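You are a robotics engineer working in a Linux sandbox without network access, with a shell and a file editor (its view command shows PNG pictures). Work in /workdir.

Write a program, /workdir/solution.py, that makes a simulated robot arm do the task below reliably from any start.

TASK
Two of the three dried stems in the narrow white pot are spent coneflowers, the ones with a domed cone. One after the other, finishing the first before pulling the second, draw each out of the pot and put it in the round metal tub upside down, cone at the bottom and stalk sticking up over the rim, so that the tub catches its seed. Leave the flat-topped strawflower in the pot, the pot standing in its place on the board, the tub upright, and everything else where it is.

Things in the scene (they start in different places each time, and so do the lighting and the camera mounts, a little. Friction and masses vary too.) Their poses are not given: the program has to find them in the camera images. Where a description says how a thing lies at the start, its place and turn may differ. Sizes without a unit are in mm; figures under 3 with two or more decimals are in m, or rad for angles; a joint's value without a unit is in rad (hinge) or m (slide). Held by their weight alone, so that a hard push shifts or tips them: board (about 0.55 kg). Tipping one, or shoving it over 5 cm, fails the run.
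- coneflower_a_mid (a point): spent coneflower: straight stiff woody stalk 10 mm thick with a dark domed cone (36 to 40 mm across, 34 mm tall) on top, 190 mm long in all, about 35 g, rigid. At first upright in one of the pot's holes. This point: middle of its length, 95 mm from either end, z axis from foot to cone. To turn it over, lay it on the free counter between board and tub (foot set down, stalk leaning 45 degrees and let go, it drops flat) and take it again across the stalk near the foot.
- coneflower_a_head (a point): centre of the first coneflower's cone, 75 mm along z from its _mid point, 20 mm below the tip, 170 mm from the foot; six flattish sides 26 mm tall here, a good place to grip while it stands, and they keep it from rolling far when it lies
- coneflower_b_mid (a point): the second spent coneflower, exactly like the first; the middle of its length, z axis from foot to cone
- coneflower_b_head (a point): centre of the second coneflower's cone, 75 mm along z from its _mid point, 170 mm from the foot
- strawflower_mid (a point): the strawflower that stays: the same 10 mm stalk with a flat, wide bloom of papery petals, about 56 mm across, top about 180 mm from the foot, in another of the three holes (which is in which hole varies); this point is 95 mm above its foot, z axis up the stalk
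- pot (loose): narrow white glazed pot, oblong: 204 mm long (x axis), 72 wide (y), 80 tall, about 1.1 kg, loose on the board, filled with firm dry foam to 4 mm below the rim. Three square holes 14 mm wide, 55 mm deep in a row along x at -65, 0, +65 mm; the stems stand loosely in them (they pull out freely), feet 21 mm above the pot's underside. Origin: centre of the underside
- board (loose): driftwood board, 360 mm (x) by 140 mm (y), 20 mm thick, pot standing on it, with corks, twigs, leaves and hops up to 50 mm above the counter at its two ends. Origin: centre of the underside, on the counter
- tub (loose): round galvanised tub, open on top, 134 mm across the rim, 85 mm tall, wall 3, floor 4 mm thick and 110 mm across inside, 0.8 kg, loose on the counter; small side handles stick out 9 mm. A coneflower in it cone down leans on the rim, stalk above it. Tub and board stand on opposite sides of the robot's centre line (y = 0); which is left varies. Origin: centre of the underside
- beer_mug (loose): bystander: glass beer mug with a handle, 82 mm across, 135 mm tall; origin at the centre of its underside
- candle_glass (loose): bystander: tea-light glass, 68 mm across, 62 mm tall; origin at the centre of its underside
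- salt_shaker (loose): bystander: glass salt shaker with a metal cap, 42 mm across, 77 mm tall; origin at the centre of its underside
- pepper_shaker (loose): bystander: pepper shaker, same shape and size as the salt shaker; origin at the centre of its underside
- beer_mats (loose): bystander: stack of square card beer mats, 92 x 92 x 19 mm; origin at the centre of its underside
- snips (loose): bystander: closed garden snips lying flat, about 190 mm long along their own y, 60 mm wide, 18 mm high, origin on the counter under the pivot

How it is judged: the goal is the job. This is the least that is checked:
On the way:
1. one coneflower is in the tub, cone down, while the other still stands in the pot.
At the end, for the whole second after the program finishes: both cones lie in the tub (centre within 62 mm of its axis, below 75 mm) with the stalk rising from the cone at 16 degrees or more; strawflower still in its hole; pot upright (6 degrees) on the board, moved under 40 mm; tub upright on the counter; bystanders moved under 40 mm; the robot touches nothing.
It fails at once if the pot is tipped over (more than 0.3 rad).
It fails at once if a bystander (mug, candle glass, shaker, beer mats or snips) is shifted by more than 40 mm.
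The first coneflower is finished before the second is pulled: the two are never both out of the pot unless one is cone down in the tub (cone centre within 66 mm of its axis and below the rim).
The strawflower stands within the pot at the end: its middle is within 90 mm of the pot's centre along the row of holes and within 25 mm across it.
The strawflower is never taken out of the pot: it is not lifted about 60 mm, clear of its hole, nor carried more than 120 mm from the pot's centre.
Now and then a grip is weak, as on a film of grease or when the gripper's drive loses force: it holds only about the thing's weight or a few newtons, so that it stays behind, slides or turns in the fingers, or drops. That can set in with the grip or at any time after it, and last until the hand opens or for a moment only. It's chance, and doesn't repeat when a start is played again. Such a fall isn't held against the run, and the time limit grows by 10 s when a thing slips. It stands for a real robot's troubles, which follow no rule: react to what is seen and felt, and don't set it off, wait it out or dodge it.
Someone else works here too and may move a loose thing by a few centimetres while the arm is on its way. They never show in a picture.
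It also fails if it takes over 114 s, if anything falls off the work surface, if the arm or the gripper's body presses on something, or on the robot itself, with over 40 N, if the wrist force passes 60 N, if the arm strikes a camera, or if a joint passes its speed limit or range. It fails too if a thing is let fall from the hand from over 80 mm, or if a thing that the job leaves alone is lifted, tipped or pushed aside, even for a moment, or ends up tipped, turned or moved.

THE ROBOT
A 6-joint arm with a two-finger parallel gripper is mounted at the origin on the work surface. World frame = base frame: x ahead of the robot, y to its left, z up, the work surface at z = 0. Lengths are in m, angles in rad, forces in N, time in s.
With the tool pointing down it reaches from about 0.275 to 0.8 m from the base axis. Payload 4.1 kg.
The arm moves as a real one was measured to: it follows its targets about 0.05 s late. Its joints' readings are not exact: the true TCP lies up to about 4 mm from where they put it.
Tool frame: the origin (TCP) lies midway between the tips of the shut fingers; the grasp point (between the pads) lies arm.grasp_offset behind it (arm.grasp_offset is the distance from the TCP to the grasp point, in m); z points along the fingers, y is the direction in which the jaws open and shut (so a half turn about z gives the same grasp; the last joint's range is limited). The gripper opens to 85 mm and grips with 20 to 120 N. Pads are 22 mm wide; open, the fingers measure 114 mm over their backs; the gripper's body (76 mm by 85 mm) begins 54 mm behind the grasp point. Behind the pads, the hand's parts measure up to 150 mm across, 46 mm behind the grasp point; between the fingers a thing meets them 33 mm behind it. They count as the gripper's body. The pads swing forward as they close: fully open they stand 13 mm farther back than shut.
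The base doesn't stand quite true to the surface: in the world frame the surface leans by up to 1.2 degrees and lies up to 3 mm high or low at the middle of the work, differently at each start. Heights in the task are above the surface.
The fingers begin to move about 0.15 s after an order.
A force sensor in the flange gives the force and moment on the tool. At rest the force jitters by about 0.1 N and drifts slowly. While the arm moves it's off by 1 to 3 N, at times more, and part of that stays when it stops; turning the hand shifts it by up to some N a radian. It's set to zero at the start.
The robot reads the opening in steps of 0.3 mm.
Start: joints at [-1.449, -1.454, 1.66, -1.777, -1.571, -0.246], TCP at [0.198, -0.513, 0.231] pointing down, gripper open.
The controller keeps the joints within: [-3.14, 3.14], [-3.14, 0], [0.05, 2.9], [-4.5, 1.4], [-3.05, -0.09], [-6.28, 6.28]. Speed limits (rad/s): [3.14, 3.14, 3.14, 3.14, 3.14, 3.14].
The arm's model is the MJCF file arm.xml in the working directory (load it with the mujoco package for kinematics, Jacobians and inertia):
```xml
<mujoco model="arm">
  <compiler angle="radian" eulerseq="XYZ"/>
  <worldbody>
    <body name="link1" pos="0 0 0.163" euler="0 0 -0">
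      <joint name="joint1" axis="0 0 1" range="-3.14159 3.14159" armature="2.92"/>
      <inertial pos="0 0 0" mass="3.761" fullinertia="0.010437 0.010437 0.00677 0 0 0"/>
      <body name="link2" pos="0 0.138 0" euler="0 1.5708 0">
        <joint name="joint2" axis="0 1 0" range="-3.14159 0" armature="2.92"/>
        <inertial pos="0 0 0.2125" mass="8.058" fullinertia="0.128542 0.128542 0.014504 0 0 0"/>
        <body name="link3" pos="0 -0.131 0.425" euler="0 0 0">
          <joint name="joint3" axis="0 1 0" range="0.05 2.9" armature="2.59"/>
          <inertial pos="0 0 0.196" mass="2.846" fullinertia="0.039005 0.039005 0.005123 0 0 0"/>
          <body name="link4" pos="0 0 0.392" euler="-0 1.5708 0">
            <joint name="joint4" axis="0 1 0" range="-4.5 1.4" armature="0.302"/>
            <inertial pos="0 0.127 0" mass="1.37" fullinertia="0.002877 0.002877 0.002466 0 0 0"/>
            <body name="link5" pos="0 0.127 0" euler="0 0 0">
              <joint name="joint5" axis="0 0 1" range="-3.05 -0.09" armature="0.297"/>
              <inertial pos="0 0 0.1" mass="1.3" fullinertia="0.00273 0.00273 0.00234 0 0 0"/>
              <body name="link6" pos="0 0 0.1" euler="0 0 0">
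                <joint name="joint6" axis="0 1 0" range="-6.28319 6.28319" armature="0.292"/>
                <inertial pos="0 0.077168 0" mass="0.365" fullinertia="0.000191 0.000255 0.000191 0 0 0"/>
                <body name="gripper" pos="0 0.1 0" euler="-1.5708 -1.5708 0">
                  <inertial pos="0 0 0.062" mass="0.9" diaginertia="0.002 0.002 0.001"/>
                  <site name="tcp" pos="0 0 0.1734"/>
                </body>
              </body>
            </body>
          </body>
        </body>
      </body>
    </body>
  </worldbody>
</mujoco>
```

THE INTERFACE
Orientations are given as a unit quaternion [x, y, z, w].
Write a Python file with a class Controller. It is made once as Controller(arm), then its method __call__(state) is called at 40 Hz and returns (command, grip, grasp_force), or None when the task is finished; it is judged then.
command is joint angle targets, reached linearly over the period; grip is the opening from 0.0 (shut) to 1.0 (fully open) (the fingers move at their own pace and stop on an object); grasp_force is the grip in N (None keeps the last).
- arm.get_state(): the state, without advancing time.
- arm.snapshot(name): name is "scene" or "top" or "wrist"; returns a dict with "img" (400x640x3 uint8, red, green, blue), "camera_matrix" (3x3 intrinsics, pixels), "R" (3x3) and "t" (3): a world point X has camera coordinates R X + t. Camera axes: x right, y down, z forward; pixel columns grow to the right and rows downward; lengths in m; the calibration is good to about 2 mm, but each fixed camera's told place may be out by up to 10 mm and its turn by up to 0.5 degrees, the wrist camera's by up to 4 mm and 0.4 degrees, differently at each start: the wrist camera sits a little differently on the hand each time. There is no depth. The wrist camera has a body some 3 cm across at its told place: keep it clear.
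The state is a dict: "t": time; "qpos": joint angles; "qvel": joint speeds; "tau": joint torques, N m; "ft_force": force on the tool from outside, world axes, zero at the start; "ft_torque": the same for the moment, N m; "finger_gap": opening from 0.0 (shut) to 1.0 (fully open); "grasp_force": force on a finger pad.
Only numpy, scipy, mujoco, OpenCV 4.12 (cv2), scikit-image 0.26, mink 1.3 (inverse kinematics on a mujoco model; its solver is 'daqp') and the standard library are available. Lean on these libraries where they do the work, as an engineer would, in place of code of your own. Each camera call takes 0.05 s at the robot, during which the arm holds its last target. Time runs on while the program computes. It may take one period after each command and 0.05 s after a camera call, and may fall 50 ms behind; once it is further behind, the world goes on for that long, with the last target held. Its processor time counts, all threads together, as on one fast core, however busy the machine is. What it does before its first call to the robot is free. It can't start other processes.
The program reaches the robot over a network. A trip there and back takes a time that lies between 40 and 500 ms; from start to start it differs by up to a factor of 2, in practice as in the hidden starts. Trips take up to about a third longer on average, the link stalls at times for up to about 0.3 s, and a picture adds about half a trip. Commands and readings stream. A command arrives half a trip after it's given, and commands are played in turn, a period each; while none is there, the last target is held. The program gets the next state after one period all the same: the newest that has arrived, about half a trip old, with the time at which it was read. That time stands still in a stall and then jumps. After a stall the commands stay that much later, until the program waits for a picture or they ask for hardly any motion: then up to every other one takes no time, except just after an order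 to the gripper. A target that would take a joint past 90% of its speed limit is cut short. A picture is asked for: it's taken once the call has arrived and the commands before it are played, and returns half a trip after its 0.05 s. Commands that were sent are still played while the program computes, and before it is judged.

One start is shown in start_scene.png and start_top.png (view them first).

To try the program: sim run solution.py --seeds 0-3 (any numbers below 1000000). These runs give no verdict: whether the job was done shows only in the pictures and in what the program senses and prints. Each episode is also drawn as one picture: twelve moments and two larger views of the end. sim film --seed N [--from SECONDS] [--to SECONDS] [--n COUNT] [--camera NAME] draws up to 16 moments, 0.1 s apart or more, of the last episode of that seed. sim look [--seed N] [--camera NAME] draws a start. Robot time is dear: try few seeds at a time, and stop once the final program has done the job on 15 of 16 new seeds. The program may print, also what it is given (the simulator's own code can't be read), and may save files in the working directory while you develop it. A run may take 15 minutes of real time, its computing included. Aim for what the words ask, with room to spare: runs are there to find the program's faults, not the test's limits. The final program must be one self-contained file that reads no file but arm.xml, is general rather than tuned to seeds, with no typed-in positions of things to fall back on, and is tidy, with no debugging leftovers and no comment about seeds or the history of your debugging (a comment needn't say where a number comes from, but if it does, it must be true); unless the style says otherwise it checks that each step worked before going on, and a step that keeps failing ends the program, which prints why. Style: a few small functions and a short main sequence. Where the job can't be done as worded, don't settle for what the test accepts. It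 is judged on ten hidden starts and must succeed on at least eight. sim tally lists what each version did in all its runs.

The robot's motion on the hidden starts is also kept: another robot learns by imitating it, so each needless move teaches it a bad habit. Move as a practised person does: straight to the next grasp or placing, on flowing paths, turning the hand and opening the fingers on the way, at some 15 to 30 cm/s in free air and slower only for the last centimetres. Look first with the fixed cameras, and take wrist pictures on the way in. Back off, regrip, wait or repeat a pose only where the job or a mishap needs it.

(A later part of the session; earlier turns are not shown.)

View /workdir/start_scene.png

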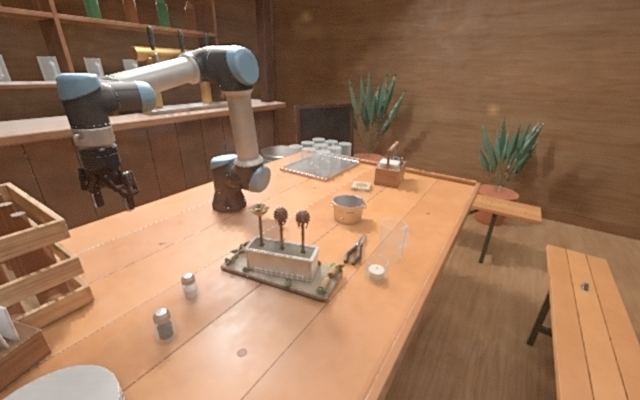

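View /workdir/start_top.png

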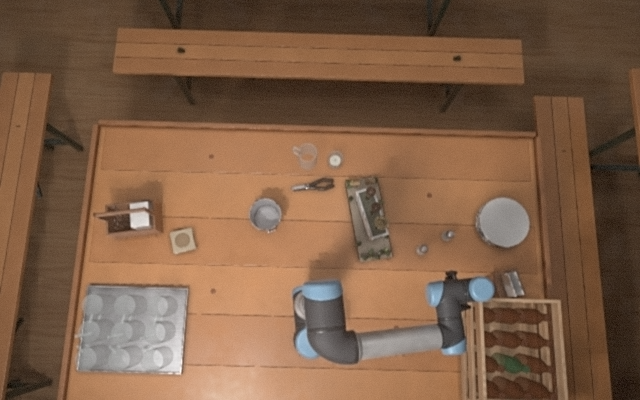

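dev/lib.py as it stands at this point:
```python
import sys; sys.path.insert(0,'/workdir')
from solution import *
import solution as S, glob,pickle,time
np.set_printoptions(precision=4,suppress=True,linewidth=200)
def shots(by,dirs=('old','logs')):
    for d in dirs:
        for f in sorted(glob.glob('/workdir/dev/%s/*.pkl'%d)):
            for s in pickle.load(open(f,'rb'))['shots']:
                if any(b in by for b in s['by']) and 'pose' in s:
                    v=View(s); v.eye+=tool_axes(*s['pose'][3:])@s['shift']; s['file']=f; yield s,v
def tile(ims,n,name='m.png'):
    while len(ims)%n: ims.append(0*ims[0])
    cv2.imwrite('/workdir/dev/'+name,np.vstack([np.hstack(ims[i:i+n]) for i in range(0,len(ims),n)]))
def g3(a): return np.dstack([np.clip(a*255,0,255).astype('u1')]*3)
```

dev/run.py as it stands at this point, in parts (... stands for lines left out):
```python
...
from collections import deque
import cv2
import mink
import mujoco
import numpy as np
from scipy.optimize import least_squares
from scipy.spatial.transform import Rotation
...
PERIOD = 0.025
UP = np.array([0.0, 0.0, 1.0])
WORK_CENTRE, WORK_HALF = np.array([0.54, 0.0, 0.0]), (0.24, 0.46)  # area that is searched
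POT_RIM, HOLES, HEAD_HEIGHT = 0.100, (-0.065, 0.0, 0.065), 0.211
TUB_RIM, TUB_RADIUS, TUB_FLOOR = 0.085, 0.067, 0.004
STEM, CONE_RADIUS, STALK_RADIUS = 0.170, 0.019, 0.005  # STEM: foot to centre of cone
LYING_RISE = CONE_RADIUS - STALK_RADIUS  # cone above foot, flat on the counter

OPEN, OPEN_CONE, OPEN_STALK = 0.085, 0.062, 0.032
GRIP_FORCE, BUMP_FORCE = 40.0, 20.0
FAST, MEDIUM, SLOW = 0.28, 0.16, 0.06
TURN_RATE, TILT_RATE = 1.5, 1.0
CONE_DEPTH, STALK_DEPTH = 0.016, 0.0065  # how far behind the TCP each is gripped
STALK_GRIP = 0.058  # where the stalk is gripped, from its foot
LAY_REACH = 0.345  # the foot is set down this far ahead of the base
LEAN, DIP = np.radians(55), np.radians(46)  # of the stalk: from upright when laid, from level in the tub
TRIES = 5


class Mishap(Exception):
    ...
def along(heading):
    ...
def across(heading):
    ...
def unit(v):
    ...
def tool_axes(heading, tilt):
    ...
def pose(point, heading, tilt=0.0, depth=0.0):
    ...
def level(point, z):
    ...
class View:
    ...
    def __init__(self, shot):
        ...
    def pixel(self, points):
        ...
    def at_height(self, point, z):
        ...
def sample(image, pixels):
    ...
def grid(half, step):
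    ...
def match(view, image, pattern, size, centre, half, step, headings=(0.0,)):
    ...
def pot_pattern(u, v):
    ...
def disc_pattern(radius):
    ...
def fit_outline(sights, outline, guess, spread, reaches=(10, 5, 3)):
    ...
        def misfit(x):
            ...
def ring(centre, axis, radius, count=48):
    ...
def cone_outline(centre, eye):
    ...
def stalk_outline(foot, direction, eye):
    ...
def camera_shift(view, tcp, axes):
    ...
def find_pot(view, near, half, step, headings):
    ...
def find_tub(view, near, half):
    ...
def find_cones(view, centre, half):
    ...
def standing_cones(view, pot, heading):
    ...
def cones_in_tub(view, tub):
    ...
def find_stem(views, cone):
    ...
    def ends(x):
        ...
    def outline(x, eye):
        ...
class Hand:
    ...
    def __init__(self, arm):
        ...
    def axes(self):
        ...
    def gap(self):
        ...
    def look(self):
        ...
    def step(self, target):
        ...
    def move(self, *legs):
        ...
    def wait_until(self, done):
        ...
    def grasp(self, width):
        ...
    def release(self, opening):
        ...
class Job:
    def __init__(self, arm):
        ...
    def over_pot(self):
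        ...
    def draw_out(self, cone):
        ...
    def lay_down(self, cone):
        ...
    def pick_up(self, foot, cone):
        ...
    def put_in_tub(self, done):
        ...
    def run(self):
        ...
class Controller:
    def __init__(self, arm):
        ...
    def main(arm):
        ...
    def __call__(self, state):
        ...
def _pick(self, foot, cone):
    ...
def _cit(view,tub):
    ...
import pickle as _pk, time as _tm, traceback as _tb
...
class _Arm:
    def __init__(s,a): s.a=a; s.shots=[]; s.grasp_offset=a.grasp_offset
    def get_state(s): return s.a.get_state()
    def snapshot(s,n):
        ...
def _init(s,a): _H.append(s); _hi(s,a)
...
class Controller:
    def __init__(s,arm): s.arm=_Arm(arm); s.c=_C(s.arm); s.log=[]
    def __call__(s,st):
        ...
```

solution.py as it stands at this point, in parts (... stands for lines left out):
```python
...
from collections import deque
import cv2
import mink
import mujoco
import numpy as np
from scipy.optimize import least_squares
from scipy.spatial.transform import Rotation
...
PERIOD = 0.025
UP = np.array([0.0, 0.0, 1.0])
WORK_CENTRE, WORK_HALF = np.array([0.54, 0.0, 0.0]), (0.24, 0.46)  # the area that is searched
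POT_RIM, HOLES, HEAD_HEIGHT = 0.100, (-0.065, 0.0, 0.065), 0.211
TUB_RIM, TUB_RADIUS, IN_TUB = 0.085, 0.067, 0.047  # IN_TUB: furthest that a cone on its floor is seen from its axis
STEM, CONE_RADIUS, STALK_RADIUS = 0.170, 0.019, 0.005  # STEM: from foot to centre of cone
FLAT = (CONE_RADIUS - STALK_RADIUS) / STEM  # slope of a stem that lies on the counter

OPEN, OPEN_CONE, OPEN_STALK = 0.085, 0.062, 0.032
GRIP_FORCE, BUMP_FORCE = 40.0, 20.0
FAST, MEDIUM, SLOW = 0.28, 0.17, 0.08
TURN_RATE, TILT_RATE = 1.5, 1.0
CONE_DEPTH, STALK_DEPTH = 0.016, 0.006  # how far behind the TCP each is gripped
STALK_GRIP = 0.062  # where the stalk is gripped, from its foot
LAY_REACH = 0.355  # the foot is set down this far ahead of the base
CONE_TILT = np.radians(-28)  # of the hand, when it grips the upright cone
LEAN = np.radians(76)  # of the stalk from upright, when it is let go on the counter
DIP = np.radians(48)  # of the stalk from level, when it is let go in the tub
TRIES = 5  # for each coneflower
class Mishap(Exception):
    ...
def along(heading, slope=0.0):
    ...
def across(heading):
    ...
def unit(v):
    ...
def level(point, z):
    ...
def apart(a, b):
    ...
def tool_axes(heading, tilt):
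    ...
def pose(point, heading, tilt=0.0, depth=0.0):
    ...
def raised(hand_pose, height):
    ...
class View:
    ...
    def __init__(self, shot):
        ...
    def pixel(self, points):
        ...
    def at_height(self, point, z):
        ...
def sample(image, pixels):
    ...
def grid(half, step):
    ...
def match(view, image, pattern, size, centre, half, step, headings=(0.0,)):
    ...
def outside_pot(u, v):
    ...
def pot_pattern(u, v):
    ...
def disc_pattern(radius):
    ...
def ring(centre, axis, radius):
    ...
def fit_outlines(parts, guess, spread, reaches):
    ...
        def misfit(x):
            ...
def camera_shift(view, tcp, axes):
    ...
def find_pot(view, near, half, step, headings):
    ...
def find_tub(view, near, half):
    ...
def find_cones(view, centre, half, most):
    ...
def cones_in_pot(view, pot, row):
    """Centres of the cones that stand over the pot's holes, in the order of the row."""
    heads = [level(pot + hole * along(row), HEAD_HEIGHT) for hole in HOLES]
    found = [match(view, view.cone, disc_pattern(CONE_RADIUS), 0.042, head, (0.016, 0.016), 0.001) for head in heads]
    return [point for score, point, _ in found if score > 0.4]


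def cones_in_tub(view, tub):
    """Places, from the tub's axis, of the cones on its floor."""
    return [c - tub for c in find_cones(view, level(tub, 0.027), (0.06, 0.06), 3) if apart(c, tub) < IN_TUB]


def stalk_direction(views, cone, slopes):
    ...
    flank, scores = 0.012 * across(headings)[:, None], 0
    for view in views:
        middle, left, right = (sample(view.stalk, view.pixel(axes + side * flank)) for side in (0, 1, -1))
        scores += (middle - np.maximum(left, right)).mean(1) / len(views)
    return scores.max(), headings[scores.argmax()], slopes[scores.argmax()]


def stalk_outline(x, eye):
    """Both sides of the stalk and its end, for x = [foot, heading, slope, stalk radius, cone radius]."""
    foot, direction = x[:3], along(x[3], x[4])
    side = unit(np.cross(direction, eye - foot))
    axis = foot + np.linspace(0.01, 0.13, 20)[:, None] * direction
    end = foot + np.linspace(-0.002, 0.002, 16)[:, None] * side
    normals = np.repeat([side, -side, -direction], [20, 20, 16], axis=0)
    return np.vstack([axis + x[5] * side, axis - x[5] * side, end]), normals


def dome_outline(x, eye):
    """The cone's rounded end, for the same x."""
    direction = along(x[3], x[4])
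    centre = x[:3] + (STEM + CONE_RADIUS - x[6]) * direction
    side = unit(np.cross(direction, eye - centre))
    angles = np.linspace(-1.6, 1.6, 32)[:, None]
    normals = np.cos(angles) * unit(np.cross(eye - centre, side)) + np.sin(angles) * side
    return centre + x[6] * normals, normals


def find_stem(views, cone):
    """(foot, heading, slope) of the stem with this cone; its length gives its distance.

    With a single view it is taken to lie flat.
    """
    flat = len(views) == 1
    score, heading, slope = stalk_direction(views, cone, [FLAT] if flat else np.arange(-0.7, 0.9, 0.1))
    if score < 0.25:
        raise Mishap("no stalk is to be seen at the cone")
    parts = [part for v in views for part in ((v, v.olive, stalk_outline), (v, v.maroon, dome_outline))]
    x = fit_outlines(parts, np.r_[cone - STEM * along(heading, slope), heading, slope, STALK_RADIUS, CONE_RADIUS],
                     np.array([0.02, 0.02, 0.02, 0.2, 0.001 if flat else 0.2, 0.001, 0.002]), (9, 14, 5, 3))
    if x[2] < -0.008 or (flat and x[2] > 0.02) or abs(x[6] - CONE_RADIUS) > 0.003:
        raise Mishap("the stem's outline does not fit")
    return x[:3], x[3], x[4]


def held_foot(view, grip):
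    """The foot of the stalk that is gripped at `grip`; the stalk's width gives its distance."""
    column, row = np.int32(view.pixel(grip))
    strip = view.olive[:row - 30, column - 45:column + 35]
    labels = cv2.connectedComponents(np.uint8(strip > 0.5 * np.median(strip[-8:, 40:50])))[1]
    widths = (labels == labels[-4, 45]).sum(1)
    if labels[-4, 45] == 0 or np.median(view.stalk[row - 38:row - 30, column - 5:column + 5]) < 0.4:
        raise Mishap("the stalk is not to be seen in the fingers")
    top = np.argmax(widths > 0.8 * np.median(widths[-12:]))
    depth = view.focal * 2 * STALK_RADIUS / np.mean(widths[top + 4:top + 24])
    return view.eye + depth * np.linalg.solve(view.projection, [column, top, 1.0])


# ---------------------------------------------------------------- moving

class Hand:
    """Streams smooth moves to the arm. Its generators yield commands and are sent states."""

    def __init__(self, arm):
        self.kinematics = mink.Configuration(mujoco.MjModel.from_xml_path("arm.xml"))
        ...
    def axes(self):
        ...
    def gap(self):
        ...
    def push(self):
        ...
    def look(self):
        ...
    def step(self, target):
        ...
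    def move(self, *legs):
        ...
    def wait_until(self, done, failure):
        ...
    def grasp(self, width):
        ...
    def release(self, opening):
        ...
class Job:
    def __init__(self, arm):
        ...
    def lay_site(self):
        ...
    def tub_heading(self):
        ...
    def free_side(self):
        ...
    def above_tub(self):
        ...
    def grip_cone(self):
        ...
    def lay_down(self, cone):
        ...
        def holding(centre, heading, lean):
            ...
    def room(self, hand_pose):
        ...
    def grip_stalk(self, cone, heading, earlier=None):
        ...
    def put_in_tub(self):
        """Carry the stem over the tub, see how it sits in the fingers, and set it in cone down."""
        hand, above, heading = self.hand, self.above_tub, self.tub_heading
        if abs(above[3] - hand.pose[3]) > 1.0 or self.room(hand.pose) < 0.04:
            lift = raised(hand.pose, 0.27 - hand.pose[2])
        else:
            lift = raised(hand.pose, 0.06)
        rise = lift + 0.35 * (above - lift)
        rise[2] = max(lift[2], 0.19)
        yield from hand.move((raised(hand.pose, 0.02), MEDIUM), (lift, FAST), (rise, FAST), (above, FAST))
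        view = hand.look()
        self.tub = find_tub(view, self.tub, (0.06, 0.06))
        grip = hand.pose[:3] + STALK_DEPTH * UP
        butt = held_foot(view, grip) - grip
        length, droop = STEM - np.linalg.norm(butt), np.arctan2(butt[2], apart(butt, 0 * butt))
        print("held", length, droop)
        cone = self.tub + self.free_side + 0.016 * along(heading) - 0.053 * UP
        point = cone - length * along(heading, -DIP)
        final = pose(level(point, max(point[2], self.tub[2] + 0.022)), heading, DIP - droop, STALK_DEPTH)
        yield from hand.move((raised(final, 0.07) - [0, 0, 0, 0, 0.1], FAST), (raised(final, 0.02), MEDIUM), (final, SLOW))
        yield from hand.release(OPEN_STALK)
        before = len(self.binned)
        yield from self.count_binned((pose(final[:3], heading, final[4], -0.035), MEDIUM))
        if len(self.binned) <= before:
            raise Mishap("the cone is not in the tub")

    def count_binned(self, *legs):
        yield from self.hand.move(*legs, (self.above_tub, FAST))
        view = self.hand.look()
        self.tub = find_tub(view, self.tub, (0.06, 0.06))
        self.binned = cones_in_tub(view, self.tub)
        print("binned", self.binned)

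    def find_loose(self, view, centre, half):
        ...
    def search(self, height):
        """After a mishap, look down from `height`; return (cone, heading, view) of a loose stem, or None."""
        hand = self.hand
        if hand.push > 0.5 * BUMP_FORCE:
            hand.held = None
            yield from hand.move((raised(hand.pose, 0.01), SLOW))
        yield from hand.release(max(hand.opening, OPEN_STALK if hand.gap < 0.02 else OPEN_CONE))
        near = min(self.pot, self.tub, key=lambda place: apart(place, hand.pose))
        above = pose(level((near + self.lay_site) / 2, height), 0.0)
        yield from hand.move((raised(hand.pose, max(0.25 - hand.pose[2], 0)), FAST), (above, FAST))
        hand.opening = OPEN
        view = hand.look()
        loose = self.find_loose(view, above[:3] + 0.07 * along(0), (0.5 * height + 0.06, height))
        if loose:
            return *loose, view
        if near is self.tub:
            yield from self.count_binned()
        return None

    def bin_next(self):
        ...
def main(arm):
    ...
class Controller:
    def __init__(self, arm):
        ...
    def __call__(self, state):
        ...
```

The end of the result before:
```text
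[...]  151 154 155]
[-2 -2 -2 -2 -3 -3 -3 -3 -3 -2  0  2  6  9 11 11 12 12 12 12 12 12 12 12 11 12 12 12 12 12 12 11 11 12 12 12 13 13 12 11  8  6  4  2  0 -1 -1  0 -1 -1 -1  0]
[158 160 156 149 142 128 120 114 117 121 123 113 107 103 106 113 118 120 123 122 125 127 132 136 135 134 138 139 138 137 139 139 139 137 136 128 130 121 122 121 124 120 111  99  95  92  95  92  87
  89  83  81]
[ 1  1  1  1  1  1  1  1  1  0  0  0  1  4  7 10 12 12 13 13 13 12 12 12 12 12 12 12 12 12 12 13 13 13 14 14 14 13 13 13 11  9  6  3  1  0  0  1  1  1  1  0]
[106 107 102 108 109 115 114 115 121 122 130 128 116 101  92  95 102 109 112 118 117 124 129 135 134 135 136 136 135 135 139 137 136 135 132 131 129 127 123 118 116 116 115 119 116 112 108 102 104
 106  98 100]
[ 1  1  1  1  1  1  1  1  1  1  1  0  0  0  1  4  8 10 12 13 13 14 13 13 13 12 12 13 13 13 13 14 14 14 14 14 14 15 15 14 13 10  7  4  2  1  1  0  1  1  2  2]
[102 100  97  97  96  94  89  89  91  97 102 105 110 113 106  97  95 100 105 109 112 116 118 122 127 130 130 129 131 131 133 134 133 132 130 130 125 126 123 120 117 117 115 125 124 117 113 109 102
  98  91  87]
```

```bash
cd /workdir; python - <<'E'
s=open('solution.py').read()
def rep(a,b):
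    global s
    assert s.count(a)==1,a
    s=s.replace(a,b)
a=s.index("def held_foot("); b=s.index("# ---------------------------------------------------------------- moving")
s=s[:a]+'''def held_stem(view, grip):
    """(length from grip to cone, droop) of the stem that the upright hand holds at `grip`.

    The foot shows beside the fingertips, and its width gives its distance.
    """
    column, row = np.int32(view.pixel(grip))
    strip = view.olive[:row - 30, column - 45:column + 35]
    olive = np.median(strip[-8:, 40:50])
    labels = cv2.connectedComponents(np.uint8(strip > 0.5 * olive))[1]
    if olive < 0.05 or labels[-4, 45] == 0:
        return 0.135, 1.4  # the foot has swung up between the fingers, so the stem hangs
    widths = (labels == labels[-4, 45]).sum(1)
    top = np.argmax(widths > 0.8 * np.median(widths[-12:]))
    depth = view.focal * SEEN_WIDTH / np.median(widths[top:top + 24])
    foot = view.eye + depth * np.linalg.solve(view.projection, [column, top, 1.0])
    droop = np.arctan2(foot[2] - grip[2], apart(foot, grip))
    return STEM - np.linalg.norm(foot - grip), droop if droop > 0.1 else -FLAT


'''+s[b:]
rep("FLAT = (","SEEN_WIDTH = 0.0091  # the stalk's width as it shows in the colour map\nFLAT = (")
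rep('''        grip = hand.pose[:3] + STALK_DEPTH * UP
        butt = held_foot(view, grip) - grip
        length, droop = STEM - np.linalg.norm(butt), np.arctan2(butt[2], apart(butt, 0 * butt))
        print("held", length, droop)
''','''        length, droop = held_stem(view, hand.pose[:3] + STALK_DEPTH * UP)
        dip = max(DIP, droop)
''')
rep("along(heading, -DIP)","along(heading, -dip)")
rep("heading, DIP - droop, STALK_DEPTH)","heading, dip - droop, STALK_DEPTH)")
rep('''        print("binned", self.binned)\n''','')
rep("0.016, 0.006  #","0.016, 0.0065  #")
rep('''        if hand.push > 0.5''','''        if hand.held and hand.gap > 0.5 * hand.held and hand.pose[2] > 0.2:
            raise Mishap("the coneflower is still held, too high to let go")
        if hand.push > 0.5''')
open('solution.py','w').write(s)
E
cat >> dev/hook.py <<'E'
def _spy(n):
    f=globals()[n]
    def g(*a,**k):
        r=f(*a,**k); print(' ',n,[np.round(x,3).tolist() for x in r]); return r
    globals()[n]=g
for _n in('held_stem','cones_in_tub','find_stem'): _spy(_n)
E
mv dev/logs/* dev/old; cat solution.py dev/hook.py > dev/run.py; sim run dev/run.py --seeds 6-9
```

```text
seed 6: ran (38.35 s)
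  peaks (forces smoothed over 0.04 s; joint_speed as a share of its limit): {'wrist_N': 20.89, 'joint_speed': 0.52}
  printed:
      find_stem [[0.362, 0.032, 0.008], -0.069, 0.082]
      held_stem [0.107, -0.082]
      cones_in_tub [[-0.002, 0.02, -0.058]]
      find_stem [[0.359, 0.034, 0.008], 0.08, 0.082]
      held_stem [0.108, -0.082]
      cones_in_tub [[0.017, -0.022, -0.057], [-0.002, 0.019, -0.057]]
    Both coneflowers are seen cone down in the tub
    /workdir/dev/logs/1799216613906.pkl
seed 7: ran (46.13 s, 0.05 s of it while the program computed)
  peaks (forces smoothed over 0.04 s; joint_speed as a share of its limit): {'wrist_N': 4.92, 'joint_speed': 0.56}
  printed:
      find_stem [[0.351, 0.04, 0.008], -0.014, 0.082]
      held_stem [0.107, -0.082]
      cones_in_tub [[0.024, 0.016, -0.063]]
    At 25.6 s: the coneflower slipped from the fingers
      find_stem [[0.353, 0.049, 0.008], -0.055, 0.082]
      held_stem [0.106, -0.082]
      cones_in_tub [[0.013, -0.029, -0.063], [0.024, 0.016, -0.063]]
    Both coneflowers are seen cone down in the tub
    /workdir/dev/logs/1799216641604.pkl
seed 8: ran (54.68 s, 0.27 s of it while the program computed)
  peaks (forces smoothed over 0.04 s; joint_speed as a share of its limit): {'wrist_N': 5.08, 'joint_speed': 0.49}; upsets: ['tub was moved 16 mm at 20.8 s']
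  printed:
    At 12.0 s: the stem's outline does not fit
      find_stem [[0.356, 0.018, 0.002], -0.071, 0.101]
      held_stem [0.109, -0.082]
      cones_in_tub [[-0.002, 0.01, -0.058]]
    At 33.9 s: the stem's outline does not fit
    At 37.1 s: the stem's outline does not fit
    At 40.7 s: the stem's outline does not fit
      find_stem [[0.356, 0.032, 0.002], 0.07, 0.099]
      held_stem [0.108, -0.082]
      cones_in_tub [[0.018, -0.021, -0.057], [-0.003, 0.012, -0.057]]
    Both coneflowers are seen cone down in the tub
    /workdir/dev/logs/1799216636008.pkl
seed 9: ran (43.73 s, 0.12 s of it while the program computed)
  peaks (forces smoothed over 0.04 s; joint_speed as a share of its limit): {'wrist_N': 8.15, 'joint_speed': 0.55}; upsets: ['tub was moved 22 mm at 15.0 s']
  printed:
      find_stem [[0.354, 0.03, 0.006], -0.027, 0.082]
      held_stem [0.107, -0.082]
      cones_in_tub [[0.026, 0.019, -0.055]]
      find_stem [[0.355, 0.039, 0.005], -0.05, 0.082]
    At 30.7 s: the coneflower slipped from the fingers
      find_stem [[0.356, 0.038, 0.006], -0.046, 0.074]
      held_stem [0.108, -0.082]
      cones_in_tub [[0.006, -0.025, -0.055], [0.025, 0.018, -0.055]]
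    Both coneflowers are seen cone down in the tub
    /workdir/dev/logs/1799216642821.pkl
seed 6 drawn, picture: /workdir/pics/film_30_6.png
seed 7 drawn, picture: /workdir/pics/film_30_7.png
seed 8 drawn, picture: /workdir/pics/film_30_8.png
seed 9 drawn, picture: /workdir/pics/film_30_9.png
4 run
```

```bash
cd /workdir/dev; cat > t6.py <<'E'
from lib import *
of=S.fit_outlines; last=[None]
def f(parts,*a,**k):
    x=of(parts,*a,**k); last[:]=[np.vstack([p[2](x,p[0].eye)[0] for p in parts]),x]; return x
S.fit_outlines=f
ims=[]
for s,v in shots(('grip_stalk','pick_up','_pick'),sys.argv[1:] or ('logs',)):
    c=find_cones(v,level(s['pose'][:3]+.095*along(s['pose'][3]),.019),(.09,.09),6); c.sort(key=lambda c:-stalk_direction([v],c,[FLAT])[0])
    im=cv2.resize(s['img'][...,::-1],None,fx=2,fy=2,interpolation=cv2.INTER_CUBIC)
    try: find_stem([v],c[0]); e=''
    except Mishap as x: e=x
    print(s['file'][-9:],s['state']['t'],last[1],e,s.get('touch') and round((last[1][2]-.005-s['touch'])*1e3,1))
    P=v.pixel(last[0]); cx=int(P[:,0].mean())
    for p in P: cv2.circle(im,tuple(int(round(a*2+.5)) for a in p),1,(255,255,0),-1)
    ims.append(im[:720,2*cx-110:2*cx+110])
tile(ims[-16:],8)
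E
python t6.py; cat > t7.py <<'E'
from lib import *
for f in sorted(glob.glob('logs/*.pkl')):
    L=pickle.load(open(f,'rb'))['log']; F=L[:,9:12]
    from scipy.ndimage import median_filter
    d=np.linalg.norm(F-median_filter(F,(81,1)),axis=1); i=d.argmax()
    print(f[-9:],'peak %.1f'%d[i],L[i,:12].round(3),'cpu',np.median(L[:,-1]).round(4),L[:,-1].max().round(3))
E
python t7.py; cd ..; sim tally | tail -3
```

View /workdir/dev/m.png

```text
13906.pkl 11.1833 [ 0.3616  0.0318  0.0084 -0.069   0.0824  0.0048  0.0188]  None
13906.pkl 28.7 [0.3593 0.0343 0.0083 0.0803 0.0824 0.0047 0.0178]  None
36008.pkl 12.0083 [ 0.3563  0.0185  0.0071 -0.0708  0.0824  0.0049  0.0149] the stem's outline does not fit None
36008.pkl 15.3 [ 0.3561  0.0183  0.0055 -0.0693  0.0824  0.0049  0.0175]  None
36008.pkl 33.8667 [0.3552 0.032  0.0066 0.0673 0.0824 0.005  0.015 ] the stem's outline does not fit None
36008.pkl 37.125 [0.356  0.0318 0.0063 0.0695 0.0824 0.0047 0.014 ] the stem's outline does not fit None
36008.pkl 40.7083 [0.3559 0.032  0.0055 0.0684 0.0823 0.0049 0.0153] the stem's outline does not fit None
36008.pkl 44.4417 [0.3556 0.0321 0.0063 0.0659 0.0824 0.0049 0.0151] the stem's outline does not fit None
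41604.pkl 10.6333 [ 0.3507  0.0398  0.0081 -0.0143  0.0824  0.0047  0.0191]  None
41604.pkl 36.225 [ 0.3534  0.0493  0.0085 -0.055   0.0824  0.005   0.019 ]  None
42821.pkl 9.8417 [ 0.3541  0.0301  0.0064 -0.0267  0.0824  0.0048  0.0186]  None
42821.pkl 28.0583 [ 0.3555  0.0391  0.0054 -0.0501  0.0824  0.0048  0.0184]  None
42821.pkl 34.1167 [ 0.3547  0.0385  0.0057 -0.0478  0.0824  0.0049  0.0191]  None
13906.pkl peak 21.4 [17.192  0.489 -0.158  0.108  0.152  0.92   0.376  0.008 41.136 -5.485 -4.807 19.699] cpu 0.0 0.126
36008.pkl peak 8.0 [ 2.425  0.322 -0.138  0.287  1.02   0.     1.     0.085  0.     1.469  8.878 -0.523] cpu 0.0 0.135
41604.pkl peak 8.8 [ 20.775   0.569   0.035   0.288  -0.239   0.      1.      0.085   0.     -0.551 -10.613   1.307] cpu 0.0 0.107
42821.pkl peak 8.4 [15.233  0.431  0.34   0.126 -0.278  0.912  0.     0.008 40.114 -7.495 -3.157  7.516] cpu 0.0 0.145
version 5, dev/run.py: 6 runs, on seeds 2-7; peak wrist force 61 N, highest fall 6 mm, largest shift of a thing to be left alone 0 mm
version 6, dev/run.py: 4 runs, on seeds 6-9; peak wrist force 21 N, highest fall 5 mm, largest shift of a thing to be left alone 0 mm
The program as it stands hasn't run.
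```

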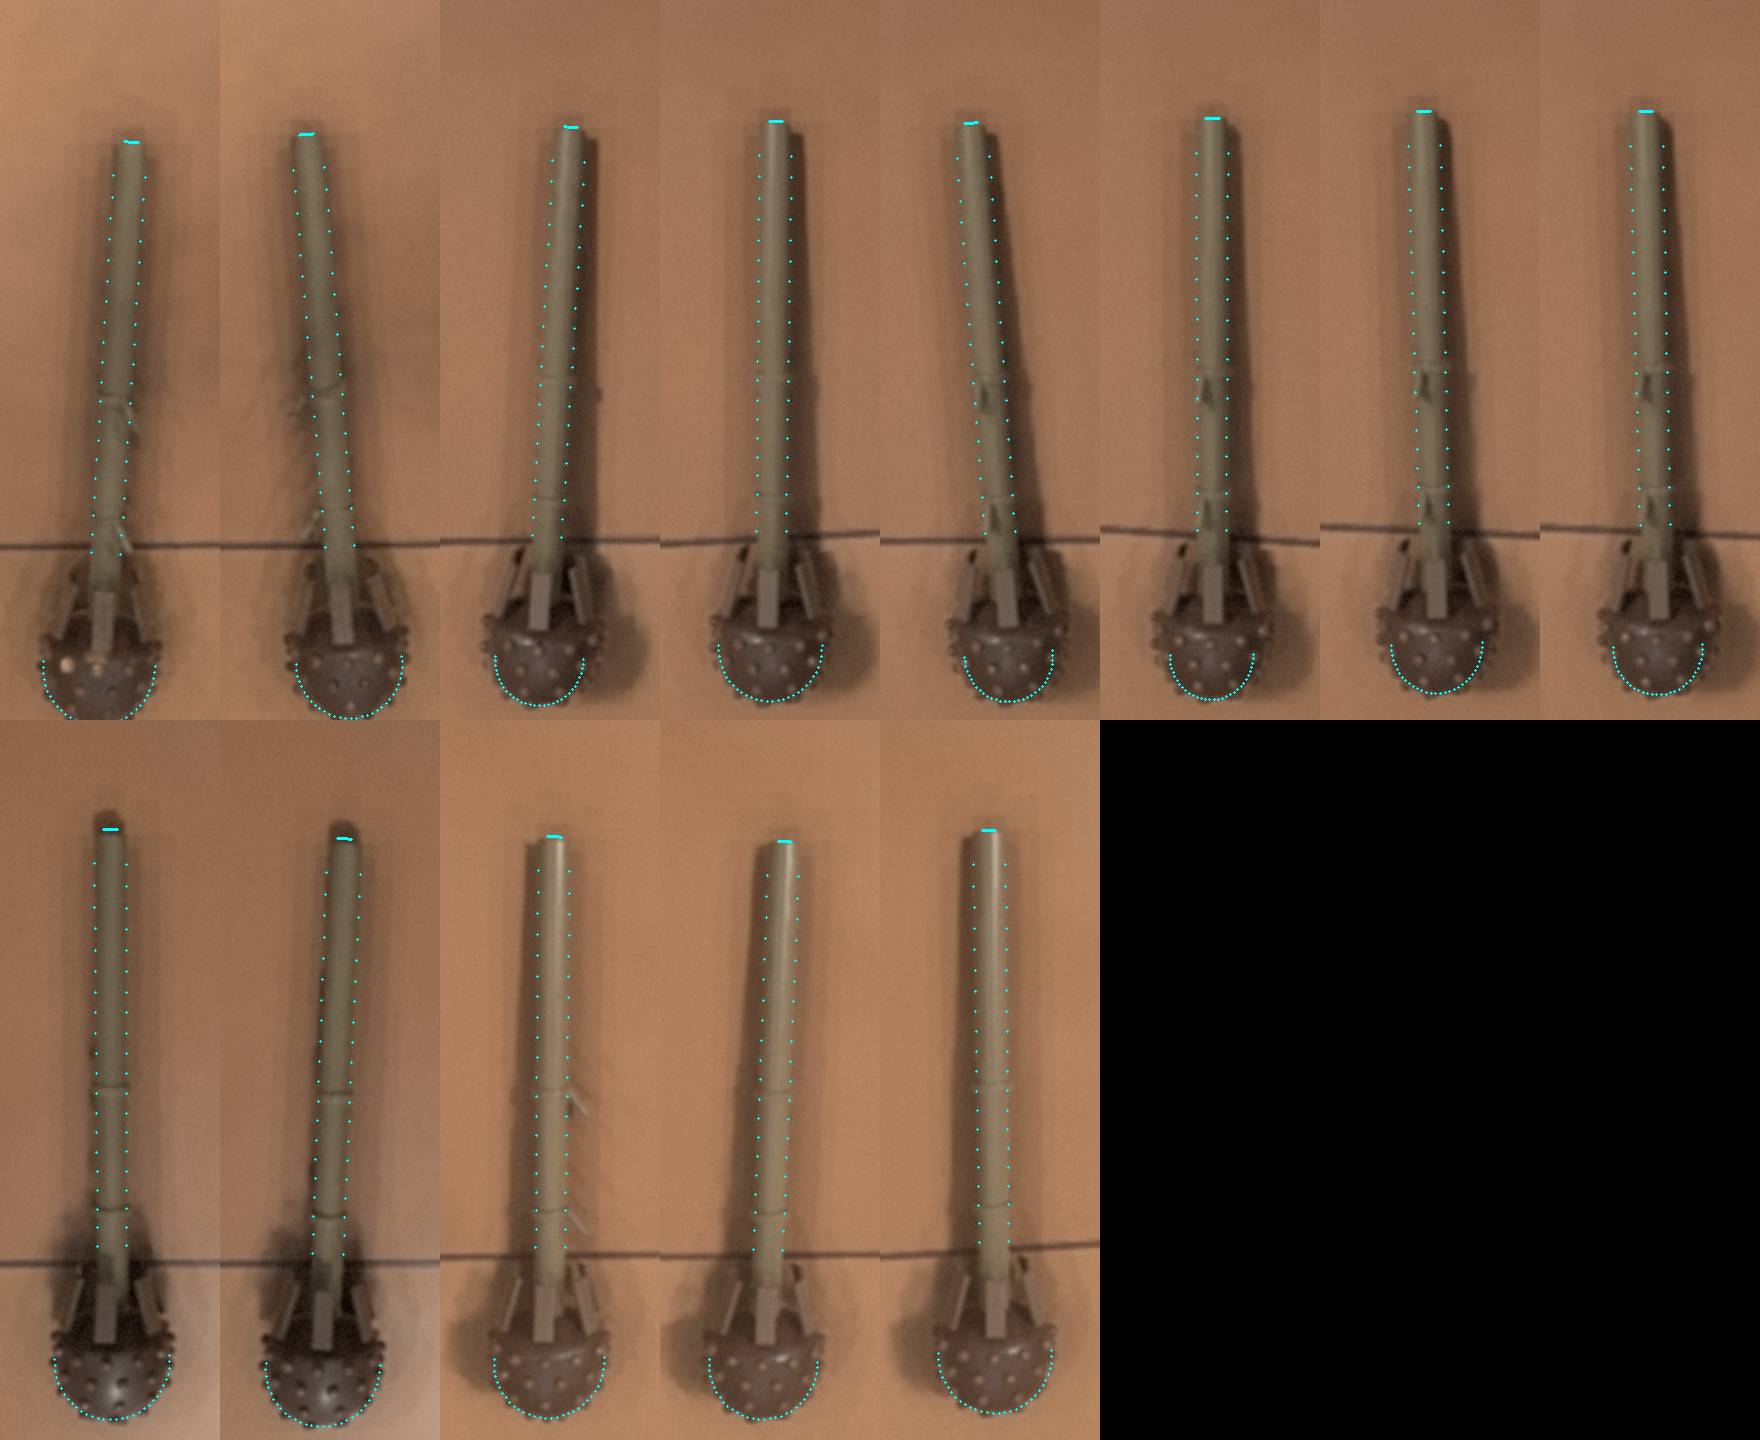

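```bash
cd /workdir/dev; cat > t8.py <<'E'
from lib import *
ims=[]
for k,(s,v) in enumerate(shots(('grip_stalk','pick_up','_pick'))):
    if k in(1,9,11,13,14,15,17,19): continue
    c=find_cones(v,level(s['pose'][:3]+.095*along(s['pose'][3]),.019),(.09,.09),6); c.sort(key=lambda c:-stalk_direction([v],c,[FLAT])[0])
    x,y=np.int32(v.pixel(c[0])); sl=np.s_[y-42:y+48,x-48:x+48]
    n=lambda a:g3((a[sl]-np.percentile(a[sl],3))/(np.percentile(a[sl],97)-np.percentile(a[sl],3)))
    ims.append(cv2.resize(np.vstack([s['img'][sl][...,::-1],n(v.maroon),n(v.dark),n(v.grey),n(-v.olive),n(v.maroon+.15*v.dark+.5*v.grey)]),None,fx=1.5,fy=1.5))
tile(ims,len(ims))
E
python t8.py
```

View /workdir/dev/m.png

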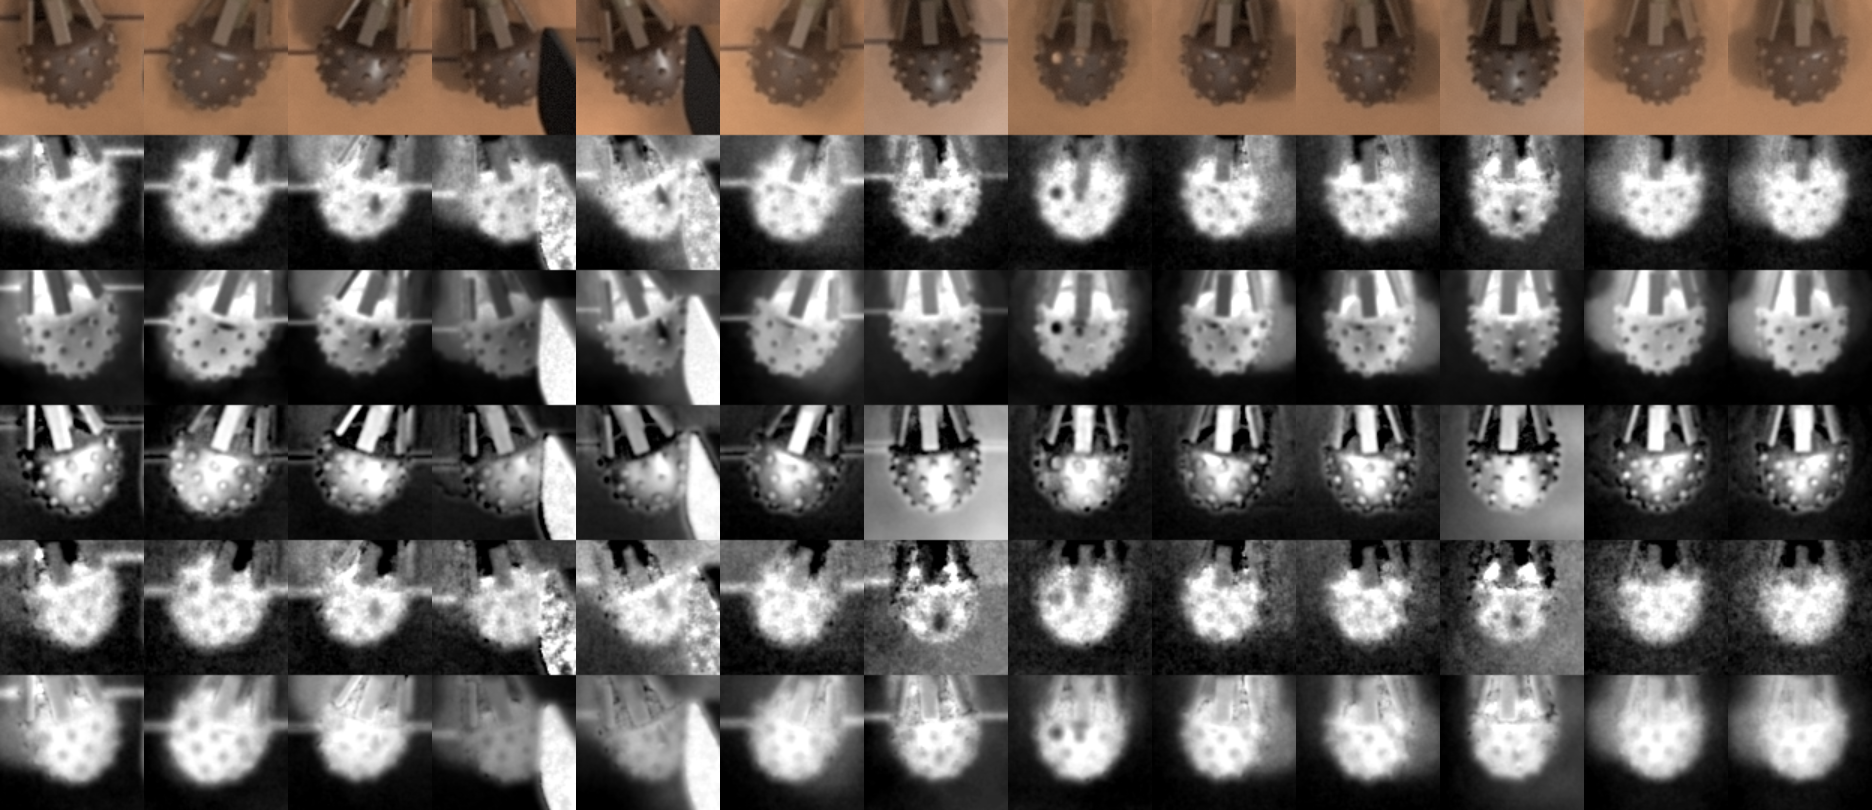

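```bash
cd /workdir; python - <<'E'
s=open('solution.py').read()
def rep(a,b):
    global s
    assert s.count(a)==1,a
    s=s.replace(a,b)
a=s.index("def stalk_outline("); b=s.index("def held_stem(")
s=s[:a]+'''def stalk_outline(x, eye):
    """Both sides of the stalk and its end, for x = [foot, heading, slope, stalk radius]."""
    foot, direction = x[:3], along(x[3], x[4])
    side = unit(np.cross(direction, eye - foot))
    axis = foot + np.linspace(0.01, 0.13, 20)[:, None] * direction
    end = foot + np.linspace(-0.002, 0.002, 16)[:, None] * side
    normals = np.repeat([side, -side, -direction], [20, 20, 16], axis=0)
    return np.vstack([axis + x[5] * side, axis - x[5] * side, end]), normals


def dome_outline(x, eye):
    """The cone's rounded tip, for the same x."""
    direction = along(x[3], x[4])
    centre = x[:3] + (STEM + 0.020 - TIP_RADIUS) * direction
    side = unit(np.cross(direction, eye - centre))
    angles = np.linspace(-1.0, 1.0, 32)[:, None]
    normals = np.cos(angles) * unit(np.cross(eye - centre, side)) + np.sin(angles) * side
    return centre + TIP_RADIUS * normals, normals


def find_stem(views, cone):
    """(foot, heading, slope) of the stem with this cone; its length gives its distance.

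    In a single view it is taken to lie flat. Of two views the first is the closer one.
    """
    flat = len(views) == 1
    score, heading, slope = stalk_direction(views, cone, [FLAT] if flat else np.arange(-0.7, 0.9, 0.1))
    if score < 0.25:
        raise Mishap("no stalk is to be seen at the cone")
    parts = [part for v in views for part in ((v, v.olive, stalk_outline), (v, v.maroon, dome_outline))]
    x = fit_outlines(parts, np.r_[cone - STEM * along(heading, slope), heading, slope, STALK_RADIUS],
                     np.array([0.02, 0.02, 0.02, 0.2, 0.001 if flat else 0.2, 0.001]), (9, 14, 5, 3))
    fitted = x[:3] + STEM * along(x[3], x[4])
    if x[2] < -0.008 or np.linalg.norm(fitted - cone) > 0.025:
        raise Mishap("the stem's outline does not fit")
    if not flat and abs(x[4] - FLAT) < 0.05:
        return find_stem(views[:1], fitted)
    return x[:3], x[3], x[4]


'''+s[b:]
rep("SEEN_WIDTH = 0.0091  # the stalk's width as it shows in the colour map","TIP_RADIUS, SEEN_WIDTH = 0.017, 0.0091  # the cone's tip and the stalk's width as the colour maps show them")
rep("- 0.053 * UP","- 0.047 * UP")
open('solution.py','w').write(s)
E
cd dev; python t6.py old logs
cat > touch.py <<'E'

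def _pick(self, cone, heading):
    hand=self.hand; hand.opening=OPEN
    yield from hand.move((pose(level(cone - 0.095 * along(heading), 0.145), heading), FAST))
    view=hand.look()
    foot,h,sl=find_stem([view],self.find_loose(view,cone,(.09,.09))[0])
    point=foot+STALK_GRIP*along(h,sl)
    side=point-0.026*across(h); z=foot[2]-.005
    hand.opening=0
    yield from hand.move((pose(level(side,z+.05),h),FAST),(pose(level(side,z+.0035),h),SLOW))
    for _ in range(20): yield from hand.step(hand.pose)
    f0=hand.state['ft_force'][2]; m=mujoco.MjModel.from_xml_path('arm.xml'); d=mujoco.MjData(m); rec=[]
    for i in range(400):
        yield from hand.step(hand.pose-[0,0,.000025,0,0])
        d.qpos[:]=hand.state['qpos']; mujoco.mj_kinematics(m,d); rec.append((d.site_xpos[0][2],hand.state['ft_force'][2]-f0))
        if rec[-1][1]>2.5: break
    print('est',round(z,4),'touch',rec[-1][0].round(4),'err mm',round((z-rec[-1][0])*1e3,1),'shift',hand.shift.round(4))
    hand.arm.shots[-1]['touch']=rec[-1][0]
    yield from hand.move((raised(hand.pose,.02),MEDIUM))
    raise SystemError
Job.grip_stalk=_pick
E
cd ..; mv dev/logs/* dev/old;  cat solution.py dev/touch.py dev/hook.py > dev/run.py; sim run dev/run.py --seeds 6,8,10,11,12,13 | grep -E "^seed.*ran|est|peaks|stopped|At"
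```

View /workdir/dev/m.png

```text
44656.pkl 11.4417 [ 0.3399 -0.0018  0.0084  0.2694  0.0824  0.0046]  None
84490.pkl 10.0917 [ 0.3302  0.0022  0.0057 -0.0544  0.0824  0.0049]  None
84490.pkl 28.05 [ 0.3306 -0.0049  0.0068 -0.3499  0.0824  0.005 ]  None
58816.pkl 9.5 [ 0.3299 -0.0462  0.0022 -0.3526  0.0824  0.0047]  1.1
58974.pkl 9.9917 [0.3251 0.0555 0.0049 0.3048 0.0824 0.0046]  -1.0
59573.pkl 11.3167 [ 0.3354 -0.0237  0.0061  0.3648  0.0824  0.0047]  1.5
60749.pkl 11.15 [ 0.3328  0.084   0.0098 -0.3299  0.0823  0.0048]  -0.3
80990.pkl 10.7417 [0.3238 0.0535 0.008  0.0944 0.0824 0.0048]  None
13906.pkl 11.1833 [ 0.3616  0.0318  0.008  -0.0684  0.0824  0.0048]  None
13906.pkl 28.7 [0.3593 0.0343 0.0073 0.0797 0.0823 0.0046]  None
36008.pkl 12.0083 [ 0.3563  0.0183  0.0042 -0.0697  0.0824  0.0049]  None
36008.pkl 15.3 [ 0.3561  0.0184  0.0044 -0.0692  0.0823  0.0049]  None
36008.pkl 33.8667 [0.3551 0.0318 0.0043 0.0679 0.0823 0.0049]  None
36008.pkl 37.125 [0.356  0.0317 0.0035 0.0713 0.0823 0.0048]  None
36008.pkl 40.7083 [0.3558 0.0316 0.0035 0.0718 0.0824 0.0049]  None
36008.pkl 44.4417 [0.3555 0.0318 0.0042 0.069  0.0823 0.0049]  None
41604.pkl 10.6333 [ 0.3507  0.0399  0.008  -0.016   0.0824  0.0047]  None
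41604.pkl 36.225 [ 0.3534  0.0495  0.0081 -0.0586  0.0824  0.005 ]  None
42821.pkl 9.8417 [ 0.3541  0.0302  0.0056 -0.0288  0.0824  0.0048]  None
42821.pkl 28.0583 [ 0.3553  0.0391  0.005  -0.0505  0.0824  0.0048]  None
42821.pkl 34.1167 [ 0.355   0.0385  0.0051 -0.0483  0.0824  0.0049]  None
seed 6: ran (17.14 s)
  peaks (forces smoothed over 0.04 s; joint_speed as a share of its limit): {'wrist_N': 13.5, 'joint_speed': 0.52}
    est 0.003 touch 0.0048 err mm -1.7 shift [-0.0001 -0.0015  0.0044]
seed 8: ran (17.58 s)
  peaks (forces smoothed over 0.04 s; joint_speed as a share of its limit): {'wrist_N': 16.08, 'joint_speed': 0.47}
    est -0.0008 touch 0.0015 err mm -2.2 shift [0.0009 0.0012 0.0022]
seed 10: ran (17.93 s)
  peaks (forces smoothed over 0.04 s; joint_speed as a share of its limit): {'wrist_N': 12.65, 'joint_speed': 0.49}
    est 0.0011 touch 0.0031 err mm -2.0 shift [ 0.0022  0.0022 -0.0001]
seed 11: ran (17.22 s)
  peaks (forces smoothed over 0.04 s; joint_speed as a share of its limit): {'wrist_N': 9.28, 'joint_speed': 0.5}
    est -0.0027 touch -0.0015 err mm -1.3 shift [ 0.0029 -0.0013  0.0006]
seed 12: ran (16.03 s)
  peaks (forces smoothed over 0.04 s; joint_speed as a share of its limit): {'wrist_N': 10.07, 'joint_speed': 0.62}
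    est -0.0006 touch 0.001 err mm -1.6 shift [0.0007 0.0002 0.0055]
seed 13: ran (17.11 s)
  peaks (forces smoothed over 0.04 s; joint_speed as a share of its limit): {'wrist_N': 13.55, 'joint_speed': 0.62}
    est 0.0012 touch 0.0024 err mm -1.2 shift [ 0.0003 -0.002   0.0025]
```

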